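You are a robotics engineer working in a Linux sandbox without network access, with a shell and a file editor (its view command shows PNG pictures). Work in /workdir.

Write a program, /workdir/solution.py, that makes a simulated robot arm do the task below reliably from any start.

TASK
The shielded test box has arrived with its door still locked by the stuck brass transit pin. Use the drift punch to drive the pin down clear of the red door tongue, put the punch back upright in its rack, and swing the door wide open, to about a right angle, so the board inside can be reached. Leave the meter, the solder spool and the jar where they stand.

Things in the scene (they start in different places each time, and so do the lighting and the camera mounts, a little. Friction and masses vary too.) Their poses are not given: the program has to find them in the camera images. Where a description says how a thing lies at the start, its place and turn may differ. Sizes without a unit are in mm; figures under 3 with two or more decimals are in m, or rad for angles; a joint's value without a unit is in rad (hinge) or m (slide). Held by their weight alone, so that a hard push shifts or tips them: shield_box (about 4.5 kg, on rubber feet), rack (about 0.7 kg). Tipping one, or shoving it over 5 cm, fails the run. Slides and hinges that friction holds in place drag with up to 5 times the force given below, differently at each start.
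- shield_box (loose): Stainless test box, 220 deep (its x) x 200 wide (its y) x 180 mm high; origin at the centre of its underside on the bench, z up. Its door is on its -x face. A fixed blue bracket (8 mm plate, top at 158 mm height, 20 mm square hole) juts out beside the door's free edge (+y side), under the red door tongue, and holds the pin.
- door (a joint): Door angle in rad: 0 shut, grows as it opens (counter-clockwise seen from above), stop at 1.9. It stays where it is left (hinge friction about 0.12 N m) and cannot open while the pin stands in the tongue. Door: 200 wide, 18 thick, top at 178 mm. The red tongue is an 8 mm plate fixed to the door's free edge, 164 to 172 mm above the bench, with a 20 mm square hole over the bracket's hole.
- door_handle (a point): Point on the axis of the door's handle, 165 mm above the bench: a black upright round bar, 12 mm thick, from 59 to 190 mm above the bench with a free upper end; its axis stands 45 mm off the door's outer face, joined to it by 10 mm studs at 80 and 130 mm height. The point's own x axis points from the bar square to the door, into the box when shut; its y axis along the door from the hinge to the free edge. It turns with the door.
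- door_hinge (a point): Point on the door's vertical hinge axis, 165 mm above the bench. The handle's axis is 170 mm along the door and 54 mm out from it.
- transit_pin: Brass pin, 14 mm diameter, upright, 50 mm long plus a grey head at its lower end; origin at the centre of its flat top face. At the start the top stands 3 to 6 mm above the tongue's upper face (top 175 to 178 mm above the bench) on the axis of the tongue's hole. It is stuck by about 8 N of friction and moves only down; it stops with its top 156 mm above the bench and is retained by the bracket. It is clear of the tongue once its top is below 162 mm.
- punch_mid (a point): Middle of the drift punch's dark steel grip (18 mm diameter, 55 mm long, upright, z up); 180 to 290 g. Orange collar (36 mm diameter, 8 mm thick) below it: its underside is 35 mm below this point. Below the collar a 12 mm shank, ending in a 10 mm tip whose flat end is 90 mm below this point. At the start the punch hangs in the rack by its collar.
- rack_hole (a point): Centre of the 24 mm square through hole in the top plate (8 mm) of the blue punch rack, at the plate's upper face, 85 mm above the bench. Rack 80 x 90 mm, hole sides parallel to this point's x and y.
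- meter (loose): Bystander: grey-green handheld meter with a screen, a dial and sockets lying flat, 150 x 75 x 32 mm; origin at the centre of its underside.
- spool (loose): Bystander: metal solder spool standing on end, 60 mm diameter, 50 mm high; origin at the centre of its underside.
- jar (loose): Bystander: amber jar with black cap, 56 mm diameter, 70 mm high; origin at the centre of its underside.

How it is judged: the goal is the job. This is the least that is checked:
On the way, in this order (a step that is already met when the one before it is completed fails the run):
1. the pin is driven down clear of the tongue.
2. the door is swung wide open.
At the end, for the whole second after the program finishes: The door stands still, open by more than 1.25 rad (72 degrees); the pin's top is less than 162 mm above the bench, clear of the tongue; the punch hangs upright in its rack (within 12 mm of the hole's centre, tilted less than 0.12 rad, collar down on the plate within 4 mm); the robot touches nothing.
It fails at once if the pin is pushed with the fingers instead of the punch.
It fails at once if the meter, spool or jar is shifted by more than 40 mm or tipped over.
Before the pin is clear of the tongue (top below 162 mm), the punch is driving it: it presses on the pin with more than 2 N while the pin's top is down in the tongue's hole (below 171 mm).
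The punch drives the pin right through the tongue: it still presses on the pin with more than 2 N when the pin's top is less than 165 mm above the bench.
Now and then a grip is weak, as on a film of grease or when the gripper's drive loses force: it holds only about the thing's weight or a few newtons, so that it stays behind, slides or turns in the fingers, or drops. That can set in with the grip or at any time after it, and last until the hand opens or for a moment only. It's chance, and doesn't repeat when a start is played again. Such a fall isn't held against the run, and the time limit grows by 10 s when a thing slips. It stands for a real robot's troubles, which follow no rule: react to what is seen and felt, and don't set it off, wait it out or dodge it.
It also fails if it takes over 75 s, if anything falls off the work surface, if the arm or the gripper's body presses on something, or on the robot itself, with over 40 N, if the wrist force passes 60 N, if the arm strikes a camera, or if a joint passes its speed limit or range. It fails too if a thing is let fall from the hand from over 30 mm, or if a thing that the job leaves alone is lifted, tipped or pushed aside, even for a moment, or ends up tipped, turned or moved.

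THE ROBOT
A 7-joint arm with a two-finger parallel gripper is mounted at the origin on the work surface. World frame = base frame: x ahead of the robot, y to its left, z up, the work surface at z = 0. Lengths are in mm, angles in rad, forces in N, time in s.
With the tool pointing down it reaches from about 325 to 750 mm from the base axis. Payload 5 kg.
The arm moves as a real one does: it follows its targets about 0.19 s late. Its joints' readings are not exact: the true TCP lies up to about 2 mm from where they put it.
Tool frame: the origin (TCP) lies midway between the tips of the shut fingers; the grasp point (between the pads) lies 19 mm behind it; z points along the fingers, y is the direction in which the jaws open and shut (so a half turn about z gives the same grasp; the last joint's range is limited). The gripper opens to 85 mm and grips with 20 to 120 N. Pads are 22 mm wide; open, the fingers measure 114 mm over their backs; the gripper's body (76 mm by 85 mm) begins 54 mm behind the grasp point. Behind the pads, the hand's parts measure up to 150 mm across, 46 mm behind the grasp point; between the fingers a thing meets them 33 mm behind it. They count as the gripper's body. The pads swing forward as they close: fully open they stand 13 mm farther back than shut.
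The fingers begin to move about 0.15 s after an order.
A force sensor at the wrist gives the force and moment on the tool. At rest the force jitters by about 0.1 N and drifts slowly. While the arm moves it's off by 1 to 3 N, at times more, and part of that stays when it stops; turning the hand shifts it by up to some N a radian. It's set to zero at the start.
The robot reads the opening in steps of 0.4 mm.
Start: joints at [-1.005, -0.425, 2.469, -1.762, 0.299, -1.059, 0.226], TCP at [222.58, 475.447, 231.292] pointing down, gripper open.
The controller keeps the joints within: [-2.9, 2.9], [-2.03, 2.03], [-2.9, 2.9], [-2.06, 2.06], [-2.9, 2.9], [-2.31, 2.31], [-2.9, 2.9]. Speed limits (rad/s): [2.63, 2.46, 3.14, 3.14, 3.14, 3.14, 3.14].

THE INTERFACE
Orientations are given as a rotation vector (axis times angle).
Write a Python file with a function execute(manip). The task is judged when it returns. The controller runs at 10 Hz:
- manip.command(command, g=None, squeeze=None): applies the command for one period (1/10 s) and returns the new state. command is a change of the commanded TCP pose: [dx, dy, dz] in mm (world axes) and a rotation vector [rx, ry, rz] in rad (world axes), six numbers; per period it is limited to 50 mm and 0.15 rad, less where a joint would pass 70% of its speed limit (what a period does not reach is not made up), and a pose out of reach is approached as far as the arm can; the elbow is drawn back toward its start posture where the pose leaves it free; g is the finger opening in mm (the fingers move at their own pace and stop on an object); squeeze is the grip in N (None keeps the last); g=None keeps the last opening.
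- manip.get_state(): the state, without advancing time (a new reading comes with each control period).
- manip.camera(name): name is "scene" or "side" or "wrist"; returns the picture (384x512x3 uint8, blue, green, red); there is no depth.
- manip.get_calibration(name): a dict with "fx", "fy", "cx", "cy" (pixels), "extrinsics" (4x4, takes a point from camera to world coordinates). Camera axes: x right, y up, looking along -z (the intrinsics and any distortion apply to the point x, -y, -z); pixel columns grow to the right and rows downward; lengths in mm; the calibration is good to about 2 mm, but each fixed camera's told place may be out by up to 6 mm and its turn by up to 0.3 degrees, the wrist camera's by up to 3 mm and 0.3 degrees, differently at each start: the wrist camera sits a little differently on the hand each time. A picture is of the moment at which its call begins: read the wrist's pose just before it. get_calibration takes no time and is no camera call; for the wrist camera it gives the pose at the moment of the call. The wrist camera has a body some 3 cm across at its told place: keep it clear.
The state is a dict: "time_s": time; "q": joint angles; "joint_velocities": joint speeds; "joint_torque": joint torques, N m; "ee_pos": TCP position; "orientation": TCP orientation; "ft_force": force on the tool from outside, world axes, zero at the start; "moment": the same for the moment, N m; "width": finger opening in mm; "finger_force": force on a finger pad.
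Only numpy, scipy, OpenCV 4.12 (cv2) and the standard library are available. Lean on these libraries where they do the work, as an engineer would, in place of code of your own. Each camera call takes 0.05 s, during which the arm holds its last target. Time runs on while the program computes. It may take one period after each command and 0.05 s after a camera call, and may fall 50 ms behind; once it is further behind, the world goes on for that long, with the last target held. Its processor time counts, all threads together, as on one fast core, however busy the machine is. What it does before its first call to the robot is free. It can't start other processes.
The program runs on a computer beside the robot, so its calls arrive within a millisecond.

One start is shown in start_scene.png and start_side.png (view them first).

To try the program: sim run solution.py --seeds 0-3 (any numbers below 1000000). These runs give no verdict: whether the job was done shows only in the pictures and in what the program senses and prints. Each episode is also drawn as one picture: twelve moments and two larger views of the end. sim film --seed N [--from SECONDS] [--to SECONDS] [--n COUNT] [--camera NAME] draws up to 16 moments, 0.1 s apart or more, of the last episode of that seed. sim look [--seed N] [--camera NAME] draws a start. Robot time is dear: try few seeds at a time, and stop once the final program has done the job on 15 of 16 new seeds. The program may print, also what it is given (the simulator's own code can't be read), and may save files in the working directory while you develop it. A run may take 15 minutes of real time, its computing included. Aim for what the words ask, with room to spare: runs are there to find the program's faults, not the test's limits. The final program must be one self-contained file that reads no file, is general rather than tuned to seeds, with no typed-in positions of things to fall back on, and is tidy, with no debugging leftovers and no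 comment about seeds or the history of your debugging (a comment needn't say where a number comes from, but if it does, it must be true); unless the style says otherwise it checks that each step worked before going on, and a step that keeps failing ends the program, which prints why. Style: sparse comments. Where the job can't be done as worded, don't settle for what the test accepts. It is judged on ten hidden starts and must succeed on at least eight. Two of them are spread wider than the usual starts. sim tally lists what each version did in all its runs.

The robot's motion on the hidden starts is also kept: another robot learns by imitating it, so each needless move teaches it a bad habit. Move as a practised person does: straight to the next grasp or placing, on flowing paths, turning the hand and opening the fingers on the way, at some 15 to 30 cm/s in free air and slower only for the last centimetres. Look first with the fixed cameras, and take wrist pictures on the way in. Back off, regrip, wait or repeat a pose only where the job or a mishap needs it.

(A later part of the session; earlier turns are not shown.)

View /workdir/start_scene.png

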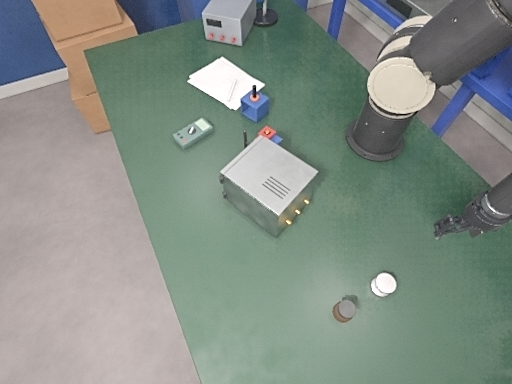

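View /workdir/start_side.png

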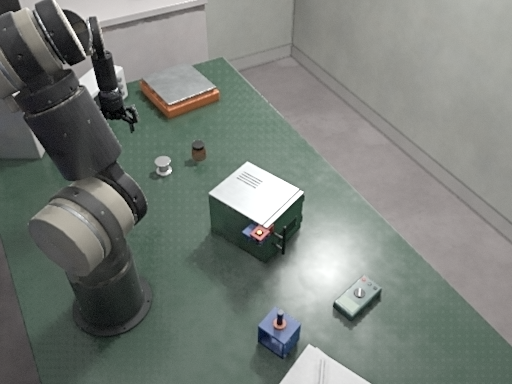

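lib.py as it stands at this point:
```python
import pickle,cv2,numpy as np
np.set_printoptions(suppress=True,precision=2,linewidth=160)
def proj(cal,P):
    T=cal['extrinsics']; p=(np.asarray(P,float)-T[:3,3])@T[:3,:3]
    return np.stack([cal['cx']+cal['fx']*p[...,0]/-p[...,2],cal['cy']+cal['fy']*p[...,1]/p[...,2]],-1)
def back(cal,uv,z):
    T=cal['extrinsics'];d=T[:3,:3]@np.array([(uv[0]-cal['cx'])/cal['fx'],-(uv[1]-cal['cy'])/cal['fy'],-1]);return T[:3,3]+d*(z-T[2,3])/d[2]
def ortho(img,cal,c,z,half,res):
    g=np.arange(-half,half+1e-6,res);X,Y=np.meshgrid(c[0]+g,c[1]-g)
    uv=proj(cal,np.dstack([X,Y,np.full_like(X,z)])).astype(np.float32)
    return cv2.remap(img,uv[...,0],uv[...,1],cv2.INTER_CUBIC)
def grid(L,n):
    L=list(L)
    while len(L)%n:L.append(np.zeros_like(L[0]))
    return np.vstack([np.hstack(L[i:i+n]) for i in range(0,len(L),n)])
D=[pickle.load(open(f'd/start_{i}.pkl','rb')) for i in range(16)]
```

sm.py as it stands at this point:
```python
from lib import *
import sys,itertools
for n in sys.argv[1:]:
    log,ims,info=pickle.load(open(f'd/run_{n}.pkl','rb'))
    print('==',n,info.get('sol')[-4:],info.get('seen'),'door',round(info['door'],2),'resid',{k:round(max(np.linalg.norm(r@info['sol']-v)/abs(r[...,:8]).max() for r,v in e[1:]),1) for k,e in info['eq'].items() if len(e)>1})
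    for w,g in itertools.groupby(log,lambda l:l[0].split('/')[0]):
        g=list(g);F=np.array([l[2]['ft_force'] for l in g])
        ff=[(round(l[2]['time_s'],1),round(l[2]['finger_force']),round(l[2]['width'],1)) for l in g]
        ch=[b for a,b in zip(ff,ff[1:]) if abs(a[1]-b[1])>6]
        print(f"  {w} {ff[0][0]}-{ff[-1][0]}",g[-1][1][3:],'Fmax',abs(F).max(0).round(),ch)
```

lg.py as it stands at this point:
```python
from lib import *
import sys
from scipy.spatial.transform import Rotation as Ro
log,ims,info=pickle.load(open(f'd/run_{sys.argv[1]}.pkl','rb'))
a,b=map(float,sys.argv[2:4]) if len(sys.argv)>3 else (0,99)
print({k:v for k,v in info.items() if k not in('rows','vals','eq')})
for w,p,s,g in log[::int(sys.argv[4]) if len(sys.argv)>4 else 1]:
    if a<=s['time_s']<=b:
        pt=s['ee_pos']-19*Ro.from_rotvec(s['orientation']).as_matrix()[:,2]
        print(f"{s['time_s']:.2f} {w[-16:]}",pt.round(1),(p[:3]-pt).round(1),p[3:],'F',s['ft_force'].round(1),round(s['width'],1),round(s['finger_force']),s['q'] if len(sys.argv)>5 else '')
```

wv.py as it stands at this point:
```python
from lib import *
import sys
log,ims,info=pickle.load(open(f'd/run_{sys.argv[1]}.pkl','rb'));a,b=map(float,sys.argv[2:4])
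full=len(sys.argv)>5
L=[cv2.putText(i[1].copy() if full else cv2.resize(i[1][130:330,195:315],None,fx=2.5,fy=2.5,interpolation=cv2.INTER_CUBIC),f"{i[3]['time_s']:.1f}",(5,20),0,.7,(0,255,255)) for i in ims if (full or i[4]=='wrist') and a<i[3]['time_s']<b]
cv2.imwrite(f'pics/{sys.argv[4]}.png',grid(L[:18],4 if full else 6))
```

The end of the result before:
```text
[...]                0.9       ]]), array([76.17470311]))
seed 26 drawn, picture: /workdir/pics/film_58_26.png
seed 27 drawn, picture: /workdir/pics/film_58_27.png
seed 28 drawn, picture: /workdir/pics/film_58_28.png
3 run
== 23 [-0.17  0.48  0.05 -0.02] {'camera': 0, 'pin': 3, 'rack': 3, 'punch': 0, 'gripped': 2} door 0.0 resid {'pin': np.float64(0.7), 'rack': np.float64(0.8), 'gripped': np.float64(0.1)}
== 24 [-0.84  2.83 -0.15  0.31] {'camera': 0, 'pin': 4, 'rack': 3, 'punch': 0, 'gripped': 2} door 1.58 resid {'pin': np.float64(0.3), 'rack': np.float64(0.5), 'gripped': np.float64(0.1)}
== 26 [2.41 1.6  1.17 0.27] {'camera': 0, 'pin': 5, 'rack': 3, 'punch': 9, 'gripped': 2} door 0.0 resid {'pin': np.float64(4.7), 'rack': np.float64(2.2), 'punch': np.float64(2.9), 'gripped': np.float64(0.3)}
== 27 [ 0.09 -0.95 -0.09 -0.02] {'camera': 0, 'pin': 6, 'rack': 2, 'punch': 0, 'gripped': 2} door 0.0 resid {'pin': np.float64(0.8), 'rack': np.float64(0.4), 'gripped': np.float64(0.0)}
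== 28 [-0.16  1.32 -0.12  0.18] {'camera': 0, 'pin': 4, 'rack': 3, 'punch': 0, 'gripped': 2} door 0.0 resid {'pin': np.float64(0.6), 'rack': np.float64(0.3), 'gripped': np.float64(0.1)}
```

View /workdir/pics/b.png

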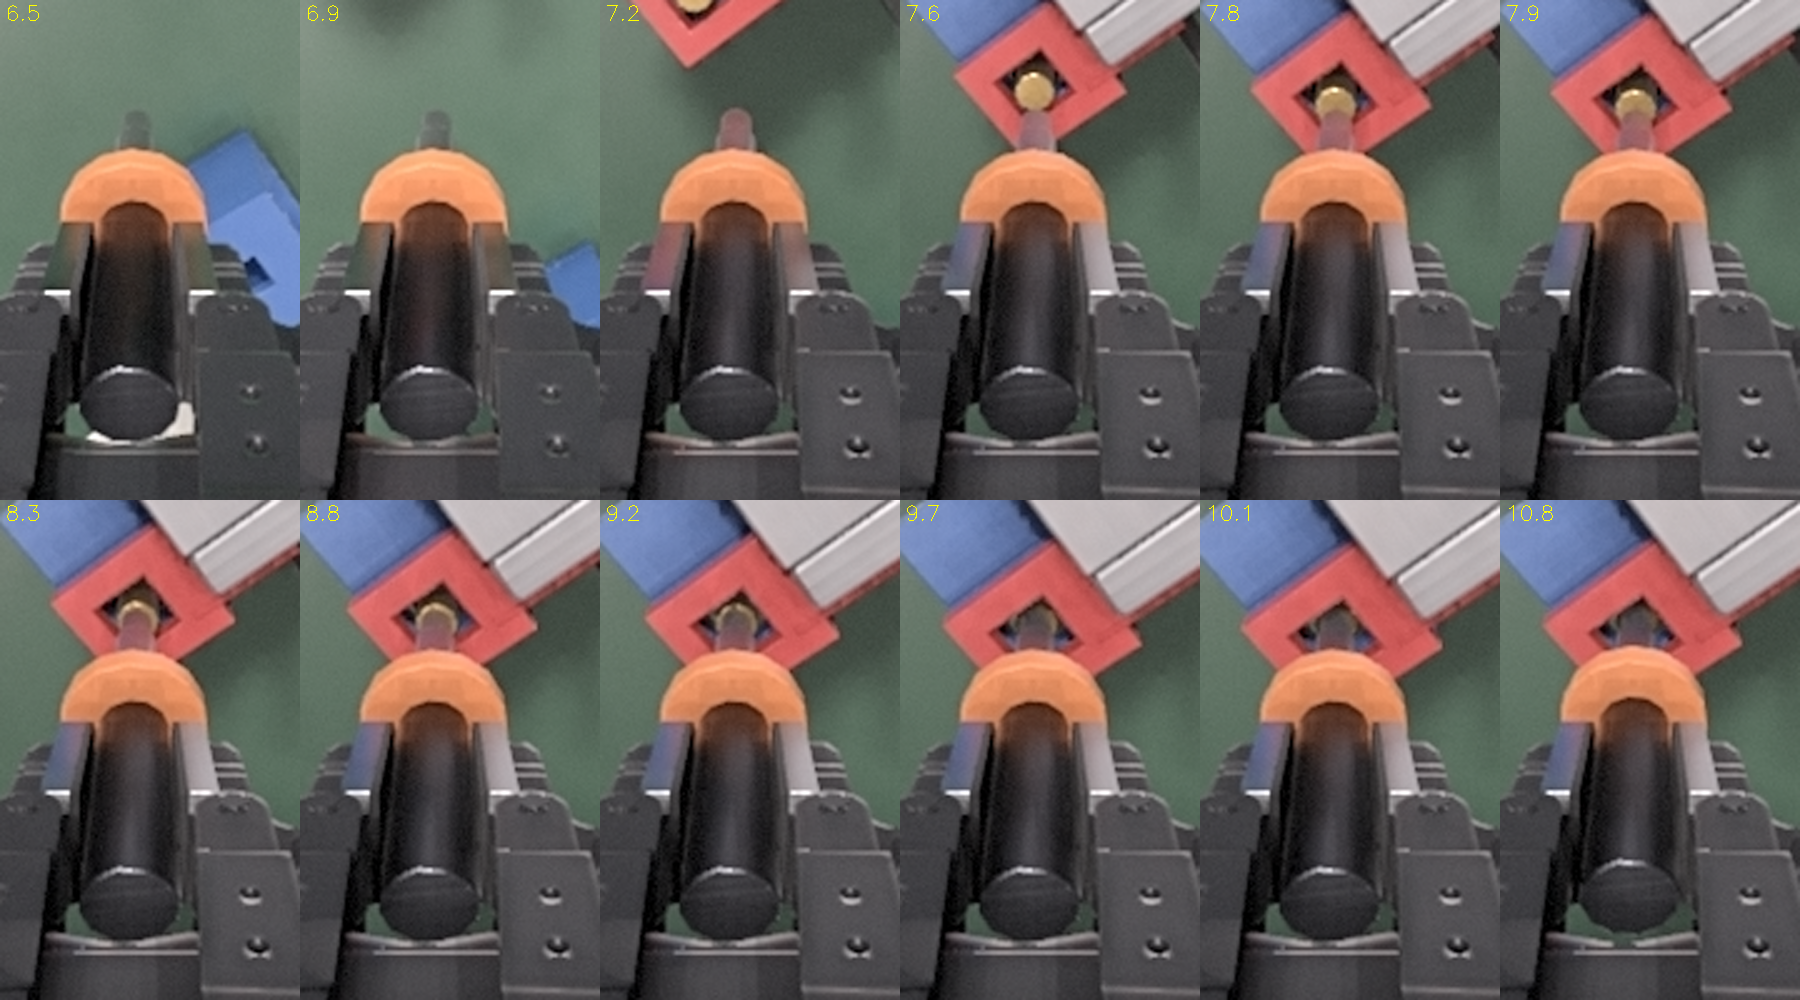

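```bash
cd /workdir; cat > eq.py <<'E'
from lib import *
import sys
log,ims,info=pickle.load(open(f'd/run_{sys.argv[1]}.pkl','rb'))
for k,e in info['eq'].items():
    for r,v in e: 
        if k!='camera':m=abs(r[...,:8]).max();print(k,v/m,round(1/m,2),r[...,11]/m,(v-r@info['sol'])/m)
print(info['sol'])
E
python eq.py 26; python sm.py 26; python lg.py 26 50 58 2 | cut -c1-150;  python wv.py 26 1 5.5 a f; python wv.py 26 43 59 b; python lg.py 28 19 21 2|cut -c1-150
```

View /workdir/pics/a.png

View /workdir/pics/b.png

```text
pin [463.56  41.5 ] 6.0 [0. 0.] [1.12 4.59]
pin [461.06  30.1 ] 3.4 [0.19 0.49] [ 1.03 -4.54]
pin [460.37  32.05] 3.49 [ 0.24 -0.01] [ 0.35 -3.2 ]
pin [460.4   38.69] 3.12 [0.16 0.06] [0.5  2.99]
pin [459.86  35.71] 1.02 [0.18 0.38] [0.   0.49]
pin [459.74  35.  ] 0.65 [0.2  0.46] [-0.09 -0.1 ]
rack [ 428. -376.] 6.0 [0. 0.] [-0.1   5.57]
rack [ 425.53 -386.17] 2.48 [0.11 0.52] [-0.45 -2.13]
rack [ 426.21 -384.33] 2.01 [0.09 0.5 ] [ 0.17 -0.32]
rack [ 426.08 -383.71] 1.37 [0.11 0.63] [0.07 0.51]
punch [ 427.29 -382.76] 6.0 [0. 0.] [-0.37 -0.47]
punch [ 427.51 -378.69] 1.16 [ 0.1  -0.09] [0.12 0.53]
punch [ 426.26 -379.  ] 1.15 [ 0.17 -0.1 ] [-0.26  0.44]
punch [ 424.71 -380.3 ] 1.09 [ 0.25 -0.05] [-1.   -0.36]
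punch [ 424.17 -381.25] 1.06 [0.31 0.02] [-0.93 -0.6 ]
punch [ 424.68 -381.94] 1.04 [0.32 0.12] [-0.05 -0.43]
punch [ 424.96 -382.8 ] 1.02 [0.29 0.23] [ 0.31 -0.36]
punch [ 425.84 -383.35] 1.18 [0.21 0.33] [ 0.99 -0.01]
punch [ 426.67 -382.7 ] 2.06 [0.17 0.42] [1.61 1.27]
punch [ 426.77 -381.95] 1.98 [0.21 0.55] [1.73 2.27]
gripped [ 423.33 -382.07] 6.0 [0. 0.] [-3.11 -2.15]
gripped [ 423.33 -382.07] 0.34 [0.32 0.79] [-0.31  0.15]
gripped 590.4606877747242 0.22 0.0 0.13142139764434693
[ 462.44   36.91  428.1  -381.57  427.66 -382.29  426.44 -379.92    2.41    1.6     1.17    0.27]
== 26 [2.41 1.6  1.17 0.27] {'camera': 0, 'pin': 5, 'rack': 3, 'punch': 9, 'gripped': 2} door 0.0 resid {'pin': np.float64(4.7), 'rack': np.float64(2.2), 'punch': np.float64(2.9), 'gripped': np.float64(0.3)}
  take_punch 0.3-5.2 [1.4  0.28] Fmax [3. 2. 3.] [(5.1, 25, 17.4)]
  carry_to_pin 5.4-6.9 [1.4  0.28] Fmax [2. 2. 5.] [(6.5, 0, 23.1)]
  find_punch 7.0-28.9 [0.25 0.9 ] Fmax [2. 2. 5.] [(16.0, 27, 16.7), (19.0, 0, 22.8), (28.8, 27, 16.7)]
  rack_punch 29.0-38.1 [-2.15 -0.84] Fmax [2. 2. 5.] [(29.3, 78, 14.6), (38.0, 0, 20.6)]
  take_punch 38.3-44.4 [1.2  0.36] Fmax [2. 2. 3.] [(44.3, 24, 17.4)]
  carry_to_pin 44.6-48.5 [1.2  0.33] Fmax [2. 2. 4.] []
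  drive_pin 48.6-50.6 [1.2  0.33] Fmax [2. 2. 6.] []
  rack_punch 50.8-66.2 [1.2  0.12] Fmax [ 6.  3. 59.] []
{'box_yaw': np.float64(1.9275591793432687), 'door': 0.0, 'sol': array([ 462.44,   36.91,  428.1 , -381.57,  427.66, -382.29,  426.44, -379.92,    2.41
50.07 drive_pin [465.8  33.4 254.6] [-0.3  0.5 -2.6] [1.2  0.33] F [-1.5  1.5  6. ] 17.4 26 
50.27 drive_pin [465.8  33.4 252.3] [-0.3  0.5 -2. ] [1.2  0.33] F [-1.9  1.5  5.5] 17.4 26 
50.52 drive_pin [465.8  33.4 250.5] [-0.3  0.5 -1.2] [1.2  0.33] F [-1.7  1.2  5.3] 17.4 26 
50.77 ch/carry_to_rack [465.6  33.6 249.3] [-0.1  0.3  1.7] [1.2  0.33] F [-0.7  0.7  4.9] 17.4 25 
50.97 ch/carry_to_rack [464.6  32.4 254.4] [ 0.9  1.6 26.2] [1.2  0.33] F [-0.6  1.8 -4.4] 17.4 25 
51.17 ch/carry_to_rack [465.8  32.8 282. ] [-0.7 -4.6 17.7] [1.2  0.33] F [ 0.   0.7 -1.5] 17.4 24 
51.37 ch/carry_to_rack [465.6  24.9 297.7] [ -3.6 -33.7   2.1] [1.2  0.33] F [ 0.9  2.2 -2.3] 17.4 24 
51.57 ch/carry_to_rack [461.8 -14.9 299.4] [ -4.3 -49.2   0.4] [1.2  0.33] F [-0.7  0.  -1.9] 17.4 24 
51.77 ch/carry_to_rack [457.6 -69.3 300.1] [ -4.7 -50.7  -0.3] [1.2  0.33] F [-0.3 -0.7 -1. ] 17.4 24 
51.97 ch/carry_to_rack [ 453.  -124.3  299.9] [ -4.6 -51.4  -0.1] [1.2  0.33] F [-0.9 -0.8 -3. ] 17.4 24 
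52.17 ch/carry_to_rack [ 447.9 -180.3  299.8] [ -4.2 -51.3  -0.1] [1.2  0.33] F [-2.   1.5 -3.9] 17.4 24 
52.37 ch/carry_to_rack [ 442.7 -236.   299.8] [ -3.6 -51.4  -0. ] [1.2  0.33] F [ 0.2 -0.6 -1.9] 17.4 24 
52.62 ch/carry_to_rack [ 435.5 -305.   300.1] [ -1.9 -50.   -8.8] [1.2  0.33] F [-0.2 -1.1 -1.6] 17.4 24 
52.82 ch/carry_to_rack [ 433.5 -354.4  289.2] [ -2.2 -28.1 -32.4] [1.2  0.33] F [ 0.6  0.5 -1.1] 17.4 24 
53.07 ch/carry_to_rack [ 427.6 -387.4  247.9] [  3.6   2.8 -42.3] [1.2  0.33] F [ 0.2 -1.3 -2.7] 17.4 24 
53.32 _punch/lower_tip [ 427.5 -388.   201.6] [  3.7   3.4 -13.2] [1.2  0.33] F [ 0.5  0.1 -3.7] 17.4 24 
53.52 _punch/lower_tip [ 430.6 -385.9  190.2] [  0.6   1.4 -10.2] [1.2  0.33] F [-0.1  0.2 -2.1] 17.4 24 
53.72 _punch/lower_tip [ 433.1 -384.   179.8] [ -1.9  -0.6 -18.5] [1.2  0.33] F [-0.9  0.1 -2.3] 17.4 24 
53.92 _punch/lower_tip [ 431.3 -386.   161.6] [ 1.   0.7 10.7] [1.2  0.33] F [-0.3 -1.  -1.8] 17.4 26 
54.12 rack_punch [ 430.1 -386.3  167.1] [2.2 1.  5.2] [1.2  0.33] F [-0.2 -0.6 -2.4] 17.4 26 
54.32 ch/carry_to_rack [ 434.3 -384.7  174.4] [-1.9 -0.6 -0.4] [1.2  0.33] F [ 0.3 -0.2 -2.5] 17.4 26 
54.52 ch/carry_to_rack [ 430.8 -385.7  176.6] [ 1.5  0.4 27.2] [1.2  0.33] F [-0.8  0.2 -3.6] 17.4 26 
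54.77 ch/carry_to_rack [ 431.3 -385.4  215.1] [ 1.   0.1 50.1] [1.2 0.3] F [-0.1  0.1 -4.4] 17.4 26 
55.02 ch/carry_to_rack [ 437.3 -382.4  273.8] [-6.2 -2.1  4.3] [1.2  0.15] F [-0.3  0.3  0. ] 17.4 26 
55.22 ch/carry_to_rack [ 434.6 -383.2  274.3] [ -3.6  -1.3 -37.1] [1.2  0.12] F [-0.3  1.1 -1.6] 17.4 26 
55.47 ch/carry_to_rack [ 431.6 -386.2  230.6] [ -0.6   1.7 -38.2] [1.2  0.12] F [ 0.8 -1.2 -2. ] 17.4 26 
55.72 ch/feel_for_hole [ 430.7 -384.4  190.3] [ 0.3 -0.1 -5.8] [1.2  0.12] F [ 0.1 -0.  -3.4] 17.4 26 
55.92 r_hole/lower_tip [ 431.8 -384.5  186.6] [-0.8  0.  -2.6] [1.2  0.12] F [ 0.2 -0.1 -2.5] 17.4 26 
56.12 r_hole/lower_tip [ 432.3 -384.4  185.9] [-1.3 -0.1 -4.8] [1.2  0.12] F [-0.   0.4 -2.3] 17.4 26 
56.32 r_hole/lower_tip [ 431.4 -384.4  180.9] [-0.4 -0.1 -3.9] [1.2  0.12] F [ 0.2 -0.1 -2.6] 17.4 26 
56.52 r_hole/lower_tip [ 431.1 -384.2  176.2] [-0.1 -0.3 -3.2] [1.2  0.12] F [-0.1  0.3 -2.7] 17.4 26 
56.72 r_hole/lower_tip [ 431.1 -384.5  172.8] [-0.1  0.  -3.8] [1.2  0.12] F [ 0.1  0.3 -2.5] 17.4 26 
56.92 r_hole/lower_tip [ 431.1 -384.6  168.7] [-0.1  0.1 -3.6] [1.2  0.12] F [ 0.1  0.1 -2.7] 17.4 26 
57.12 r_hole/lower_tip [ 431.  -385.2  165.3] [ 0.   0.7 -2.5] [1.2  0.12] F [-3.5 -1.  25.4] 17.4 29 
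57.32 ch/feel_for_hole [ 430.5 -386.3  164.8] [0.5 1.3 2.1] [1.2  0.12] F [-0.9  2.1 19.6] 17.4 31 
57.52 ch/feel_for_hole [ 429.6 -385.4  166.8] [2.7 3.8 8.8] [1.2  0.12] F [ 0.2 -0.4 -2.9] 17.4 28 
57.72 ch/feel_for_hole [ 431.7 -381.8  176. ] [1.8 3.6 8. ] [1.2  0.12] F [ 0.4 -0.6 -2.8] 17.4 28 
57.92 r_hole/lower_tip [ 434.8 -377.7  184.2] [-1.3 -0.2  0.3] [1.2  0.12] F [-0.2  0.4 -2.3] 17.4 28 
{'box_yaw': np.float64(1.6509530799595087), 'door': 0.0, 'sol': array([ 432.05,   94.84,  550.72, -356.51,  548.  , -356.  ,  549.08, -356.25,   -0.16
19.19 relay/grip_lying [ 553.  -281.5  213.4] [ -1.3  -0.9 -40.7] [-1.25  0.  ] F [0.2 0.6 1.7] 42.0 0 
19.39 relay/grip_lying [ 552.7 -281.3  169.9] [ -1.   -1.2 -41.2] [-1.25  0.  ] F [ 0.1 -1.6 -0.9] 42.0 0 
19.59 relay/grip_lying [ 552.5 -281.3  126. ] [ -0.9  -1.1 -40.1] [-1.25  0.  ] F [-0.5 -0.1 -0.3] 42.0 0 
19.79 relay/grip_lying [ 551.6 -281.5   85.1] [  0.1  -0.9 -22.9] [-1.25  0.  ] F [-0.2  0.5  0.1] 42.0 0 
19.99 relay/grip_lying [ 550.4 -282.5   63.3] [ 1.3  0.  -3.3] [-1.25  0.  ] F [-0.1 -0.2 -1.1] 42.0 0 
20.19 relay/grip_lying [ 552.4 -282.2   61.9] [-0.7 -0.3 -2.8] [-1.25  0.  ] F [ 0.2 -0.1  0.1] 42.0 0 
20.39 relay/grip_lying [ 553.  -281.7   60.4] [-1.3 -0.8 -5.7] [-1.25  0.  ] F [-0.5  0.1  0.5] 42.0 0 
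20.59 relay/grip_lying [ 552.  -282.1   54.7] [-0.3 -0.4 -5.9] [-1.25  0.  ] F [ 0.6 -0.3  0.4] 42.0 0 
20.79 relay/grip_lying [ 551.6 -282.3   48.4] [ 0.1 -0.1 -5.7] [-1.25  0.  ] F [-1.5  3.7 43.9] 42.0 22
```

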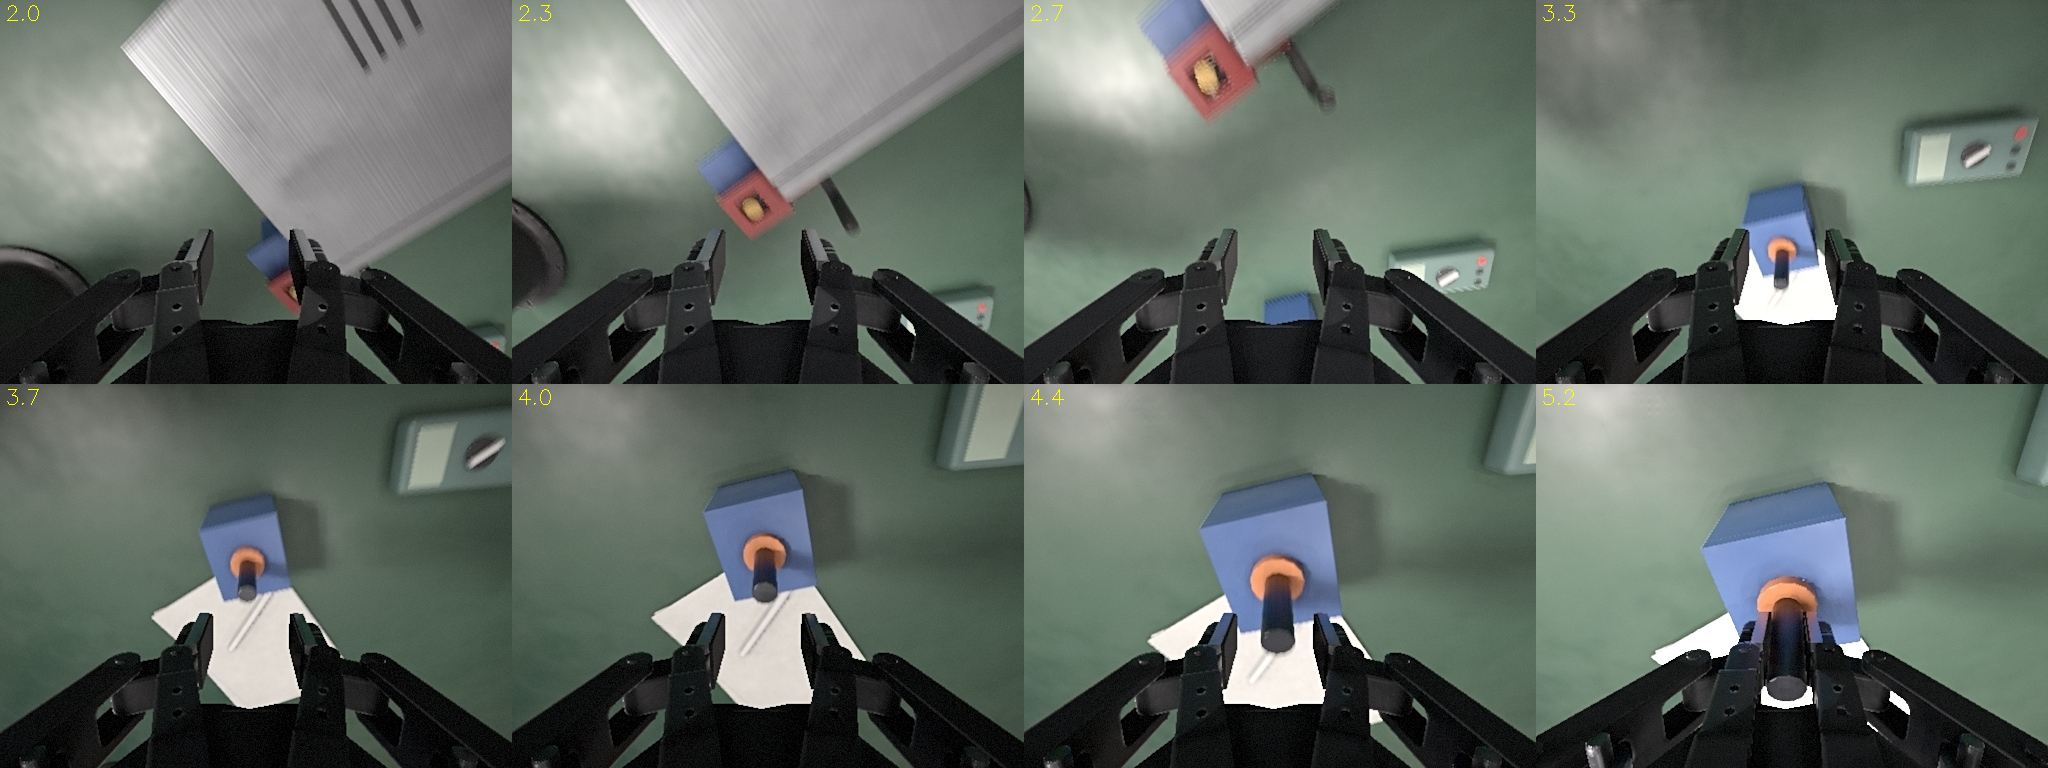

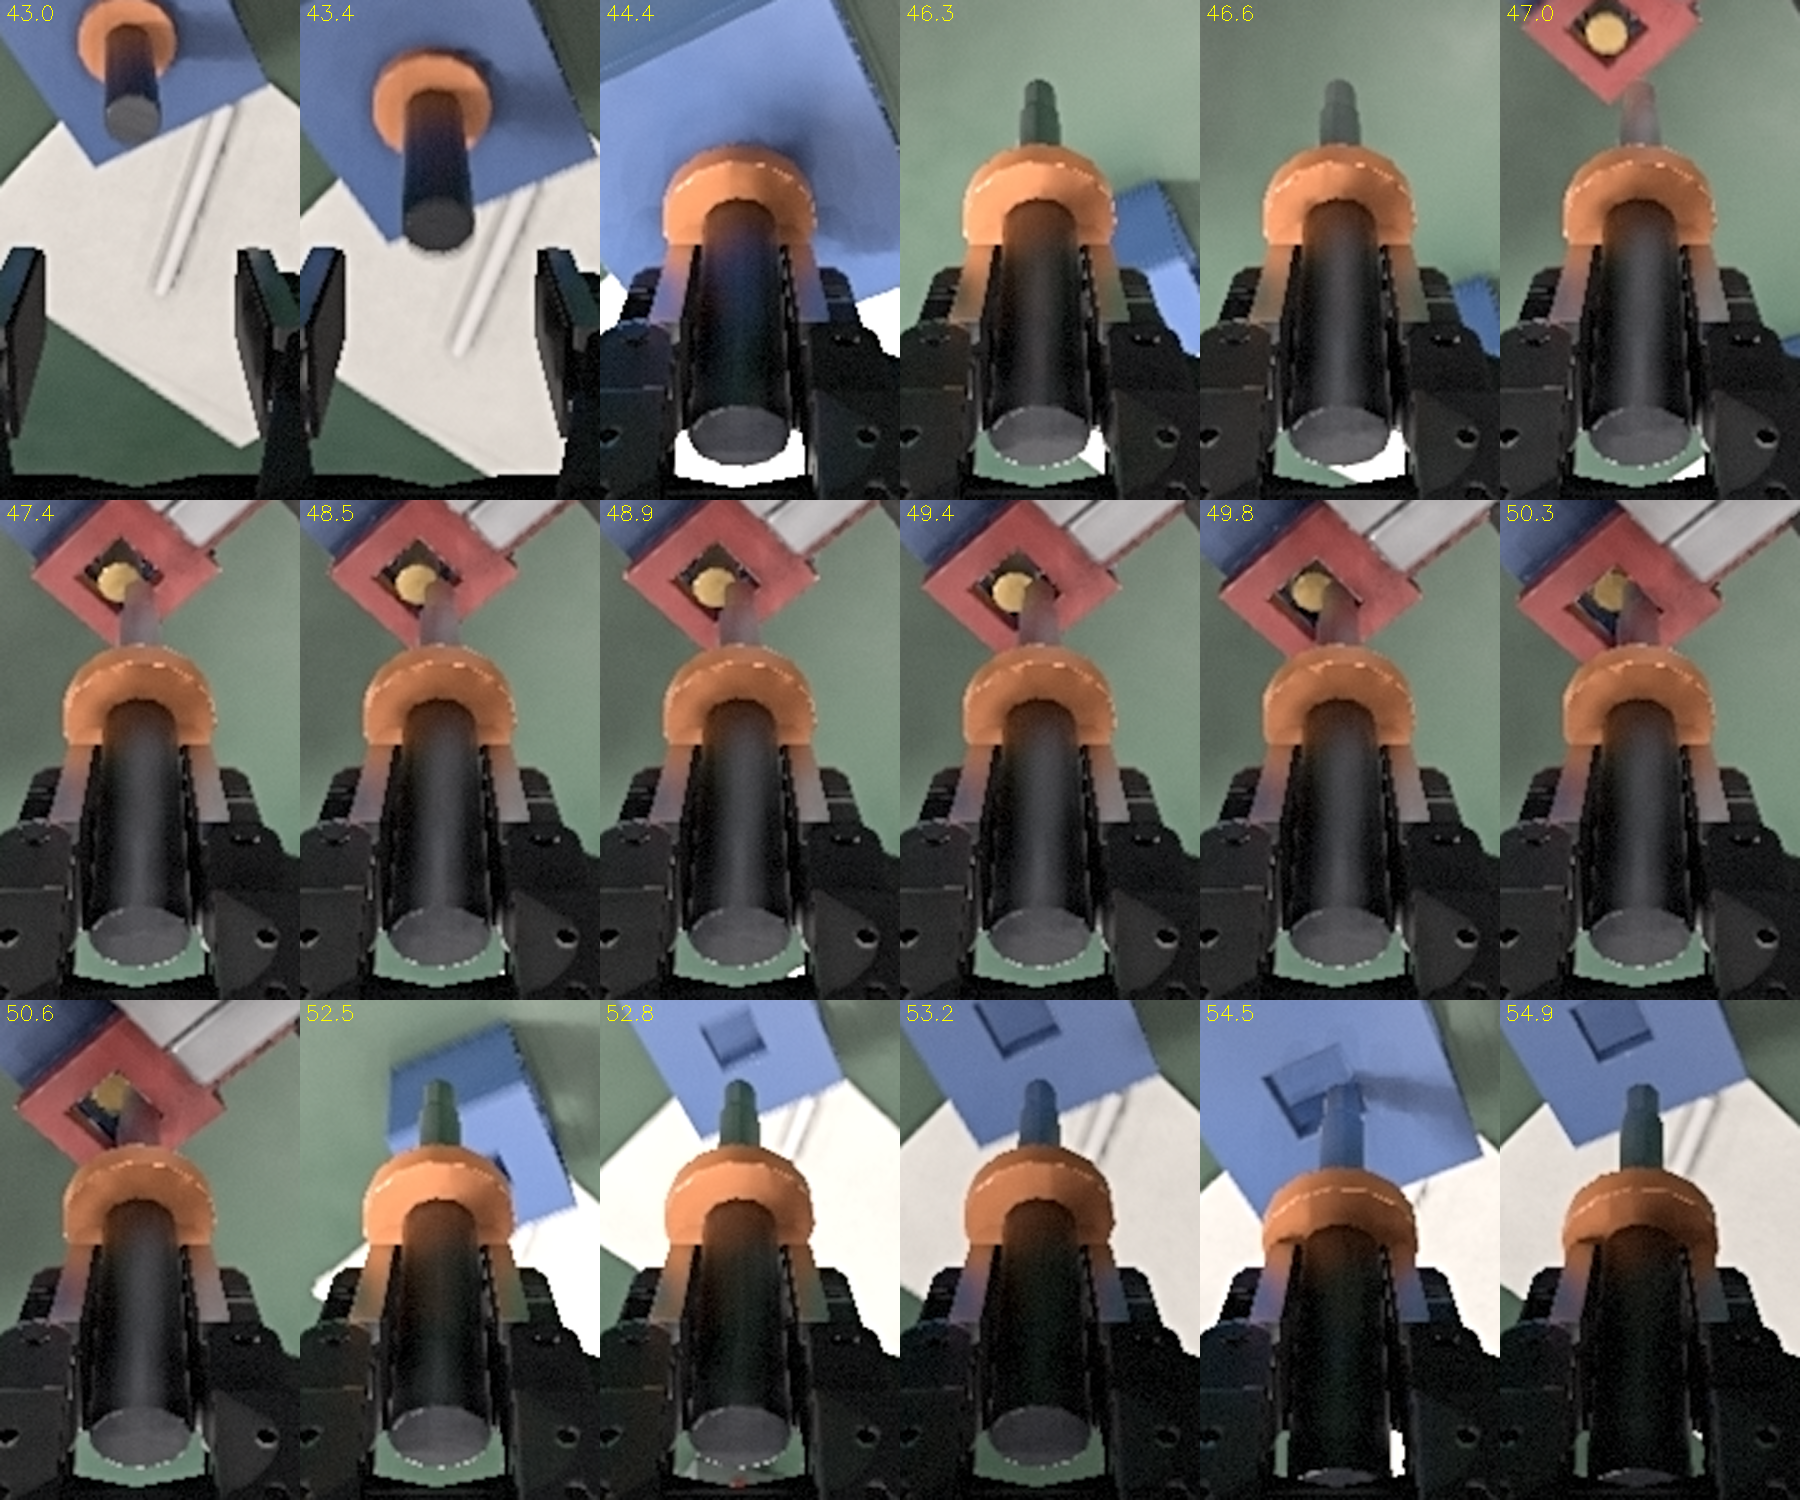

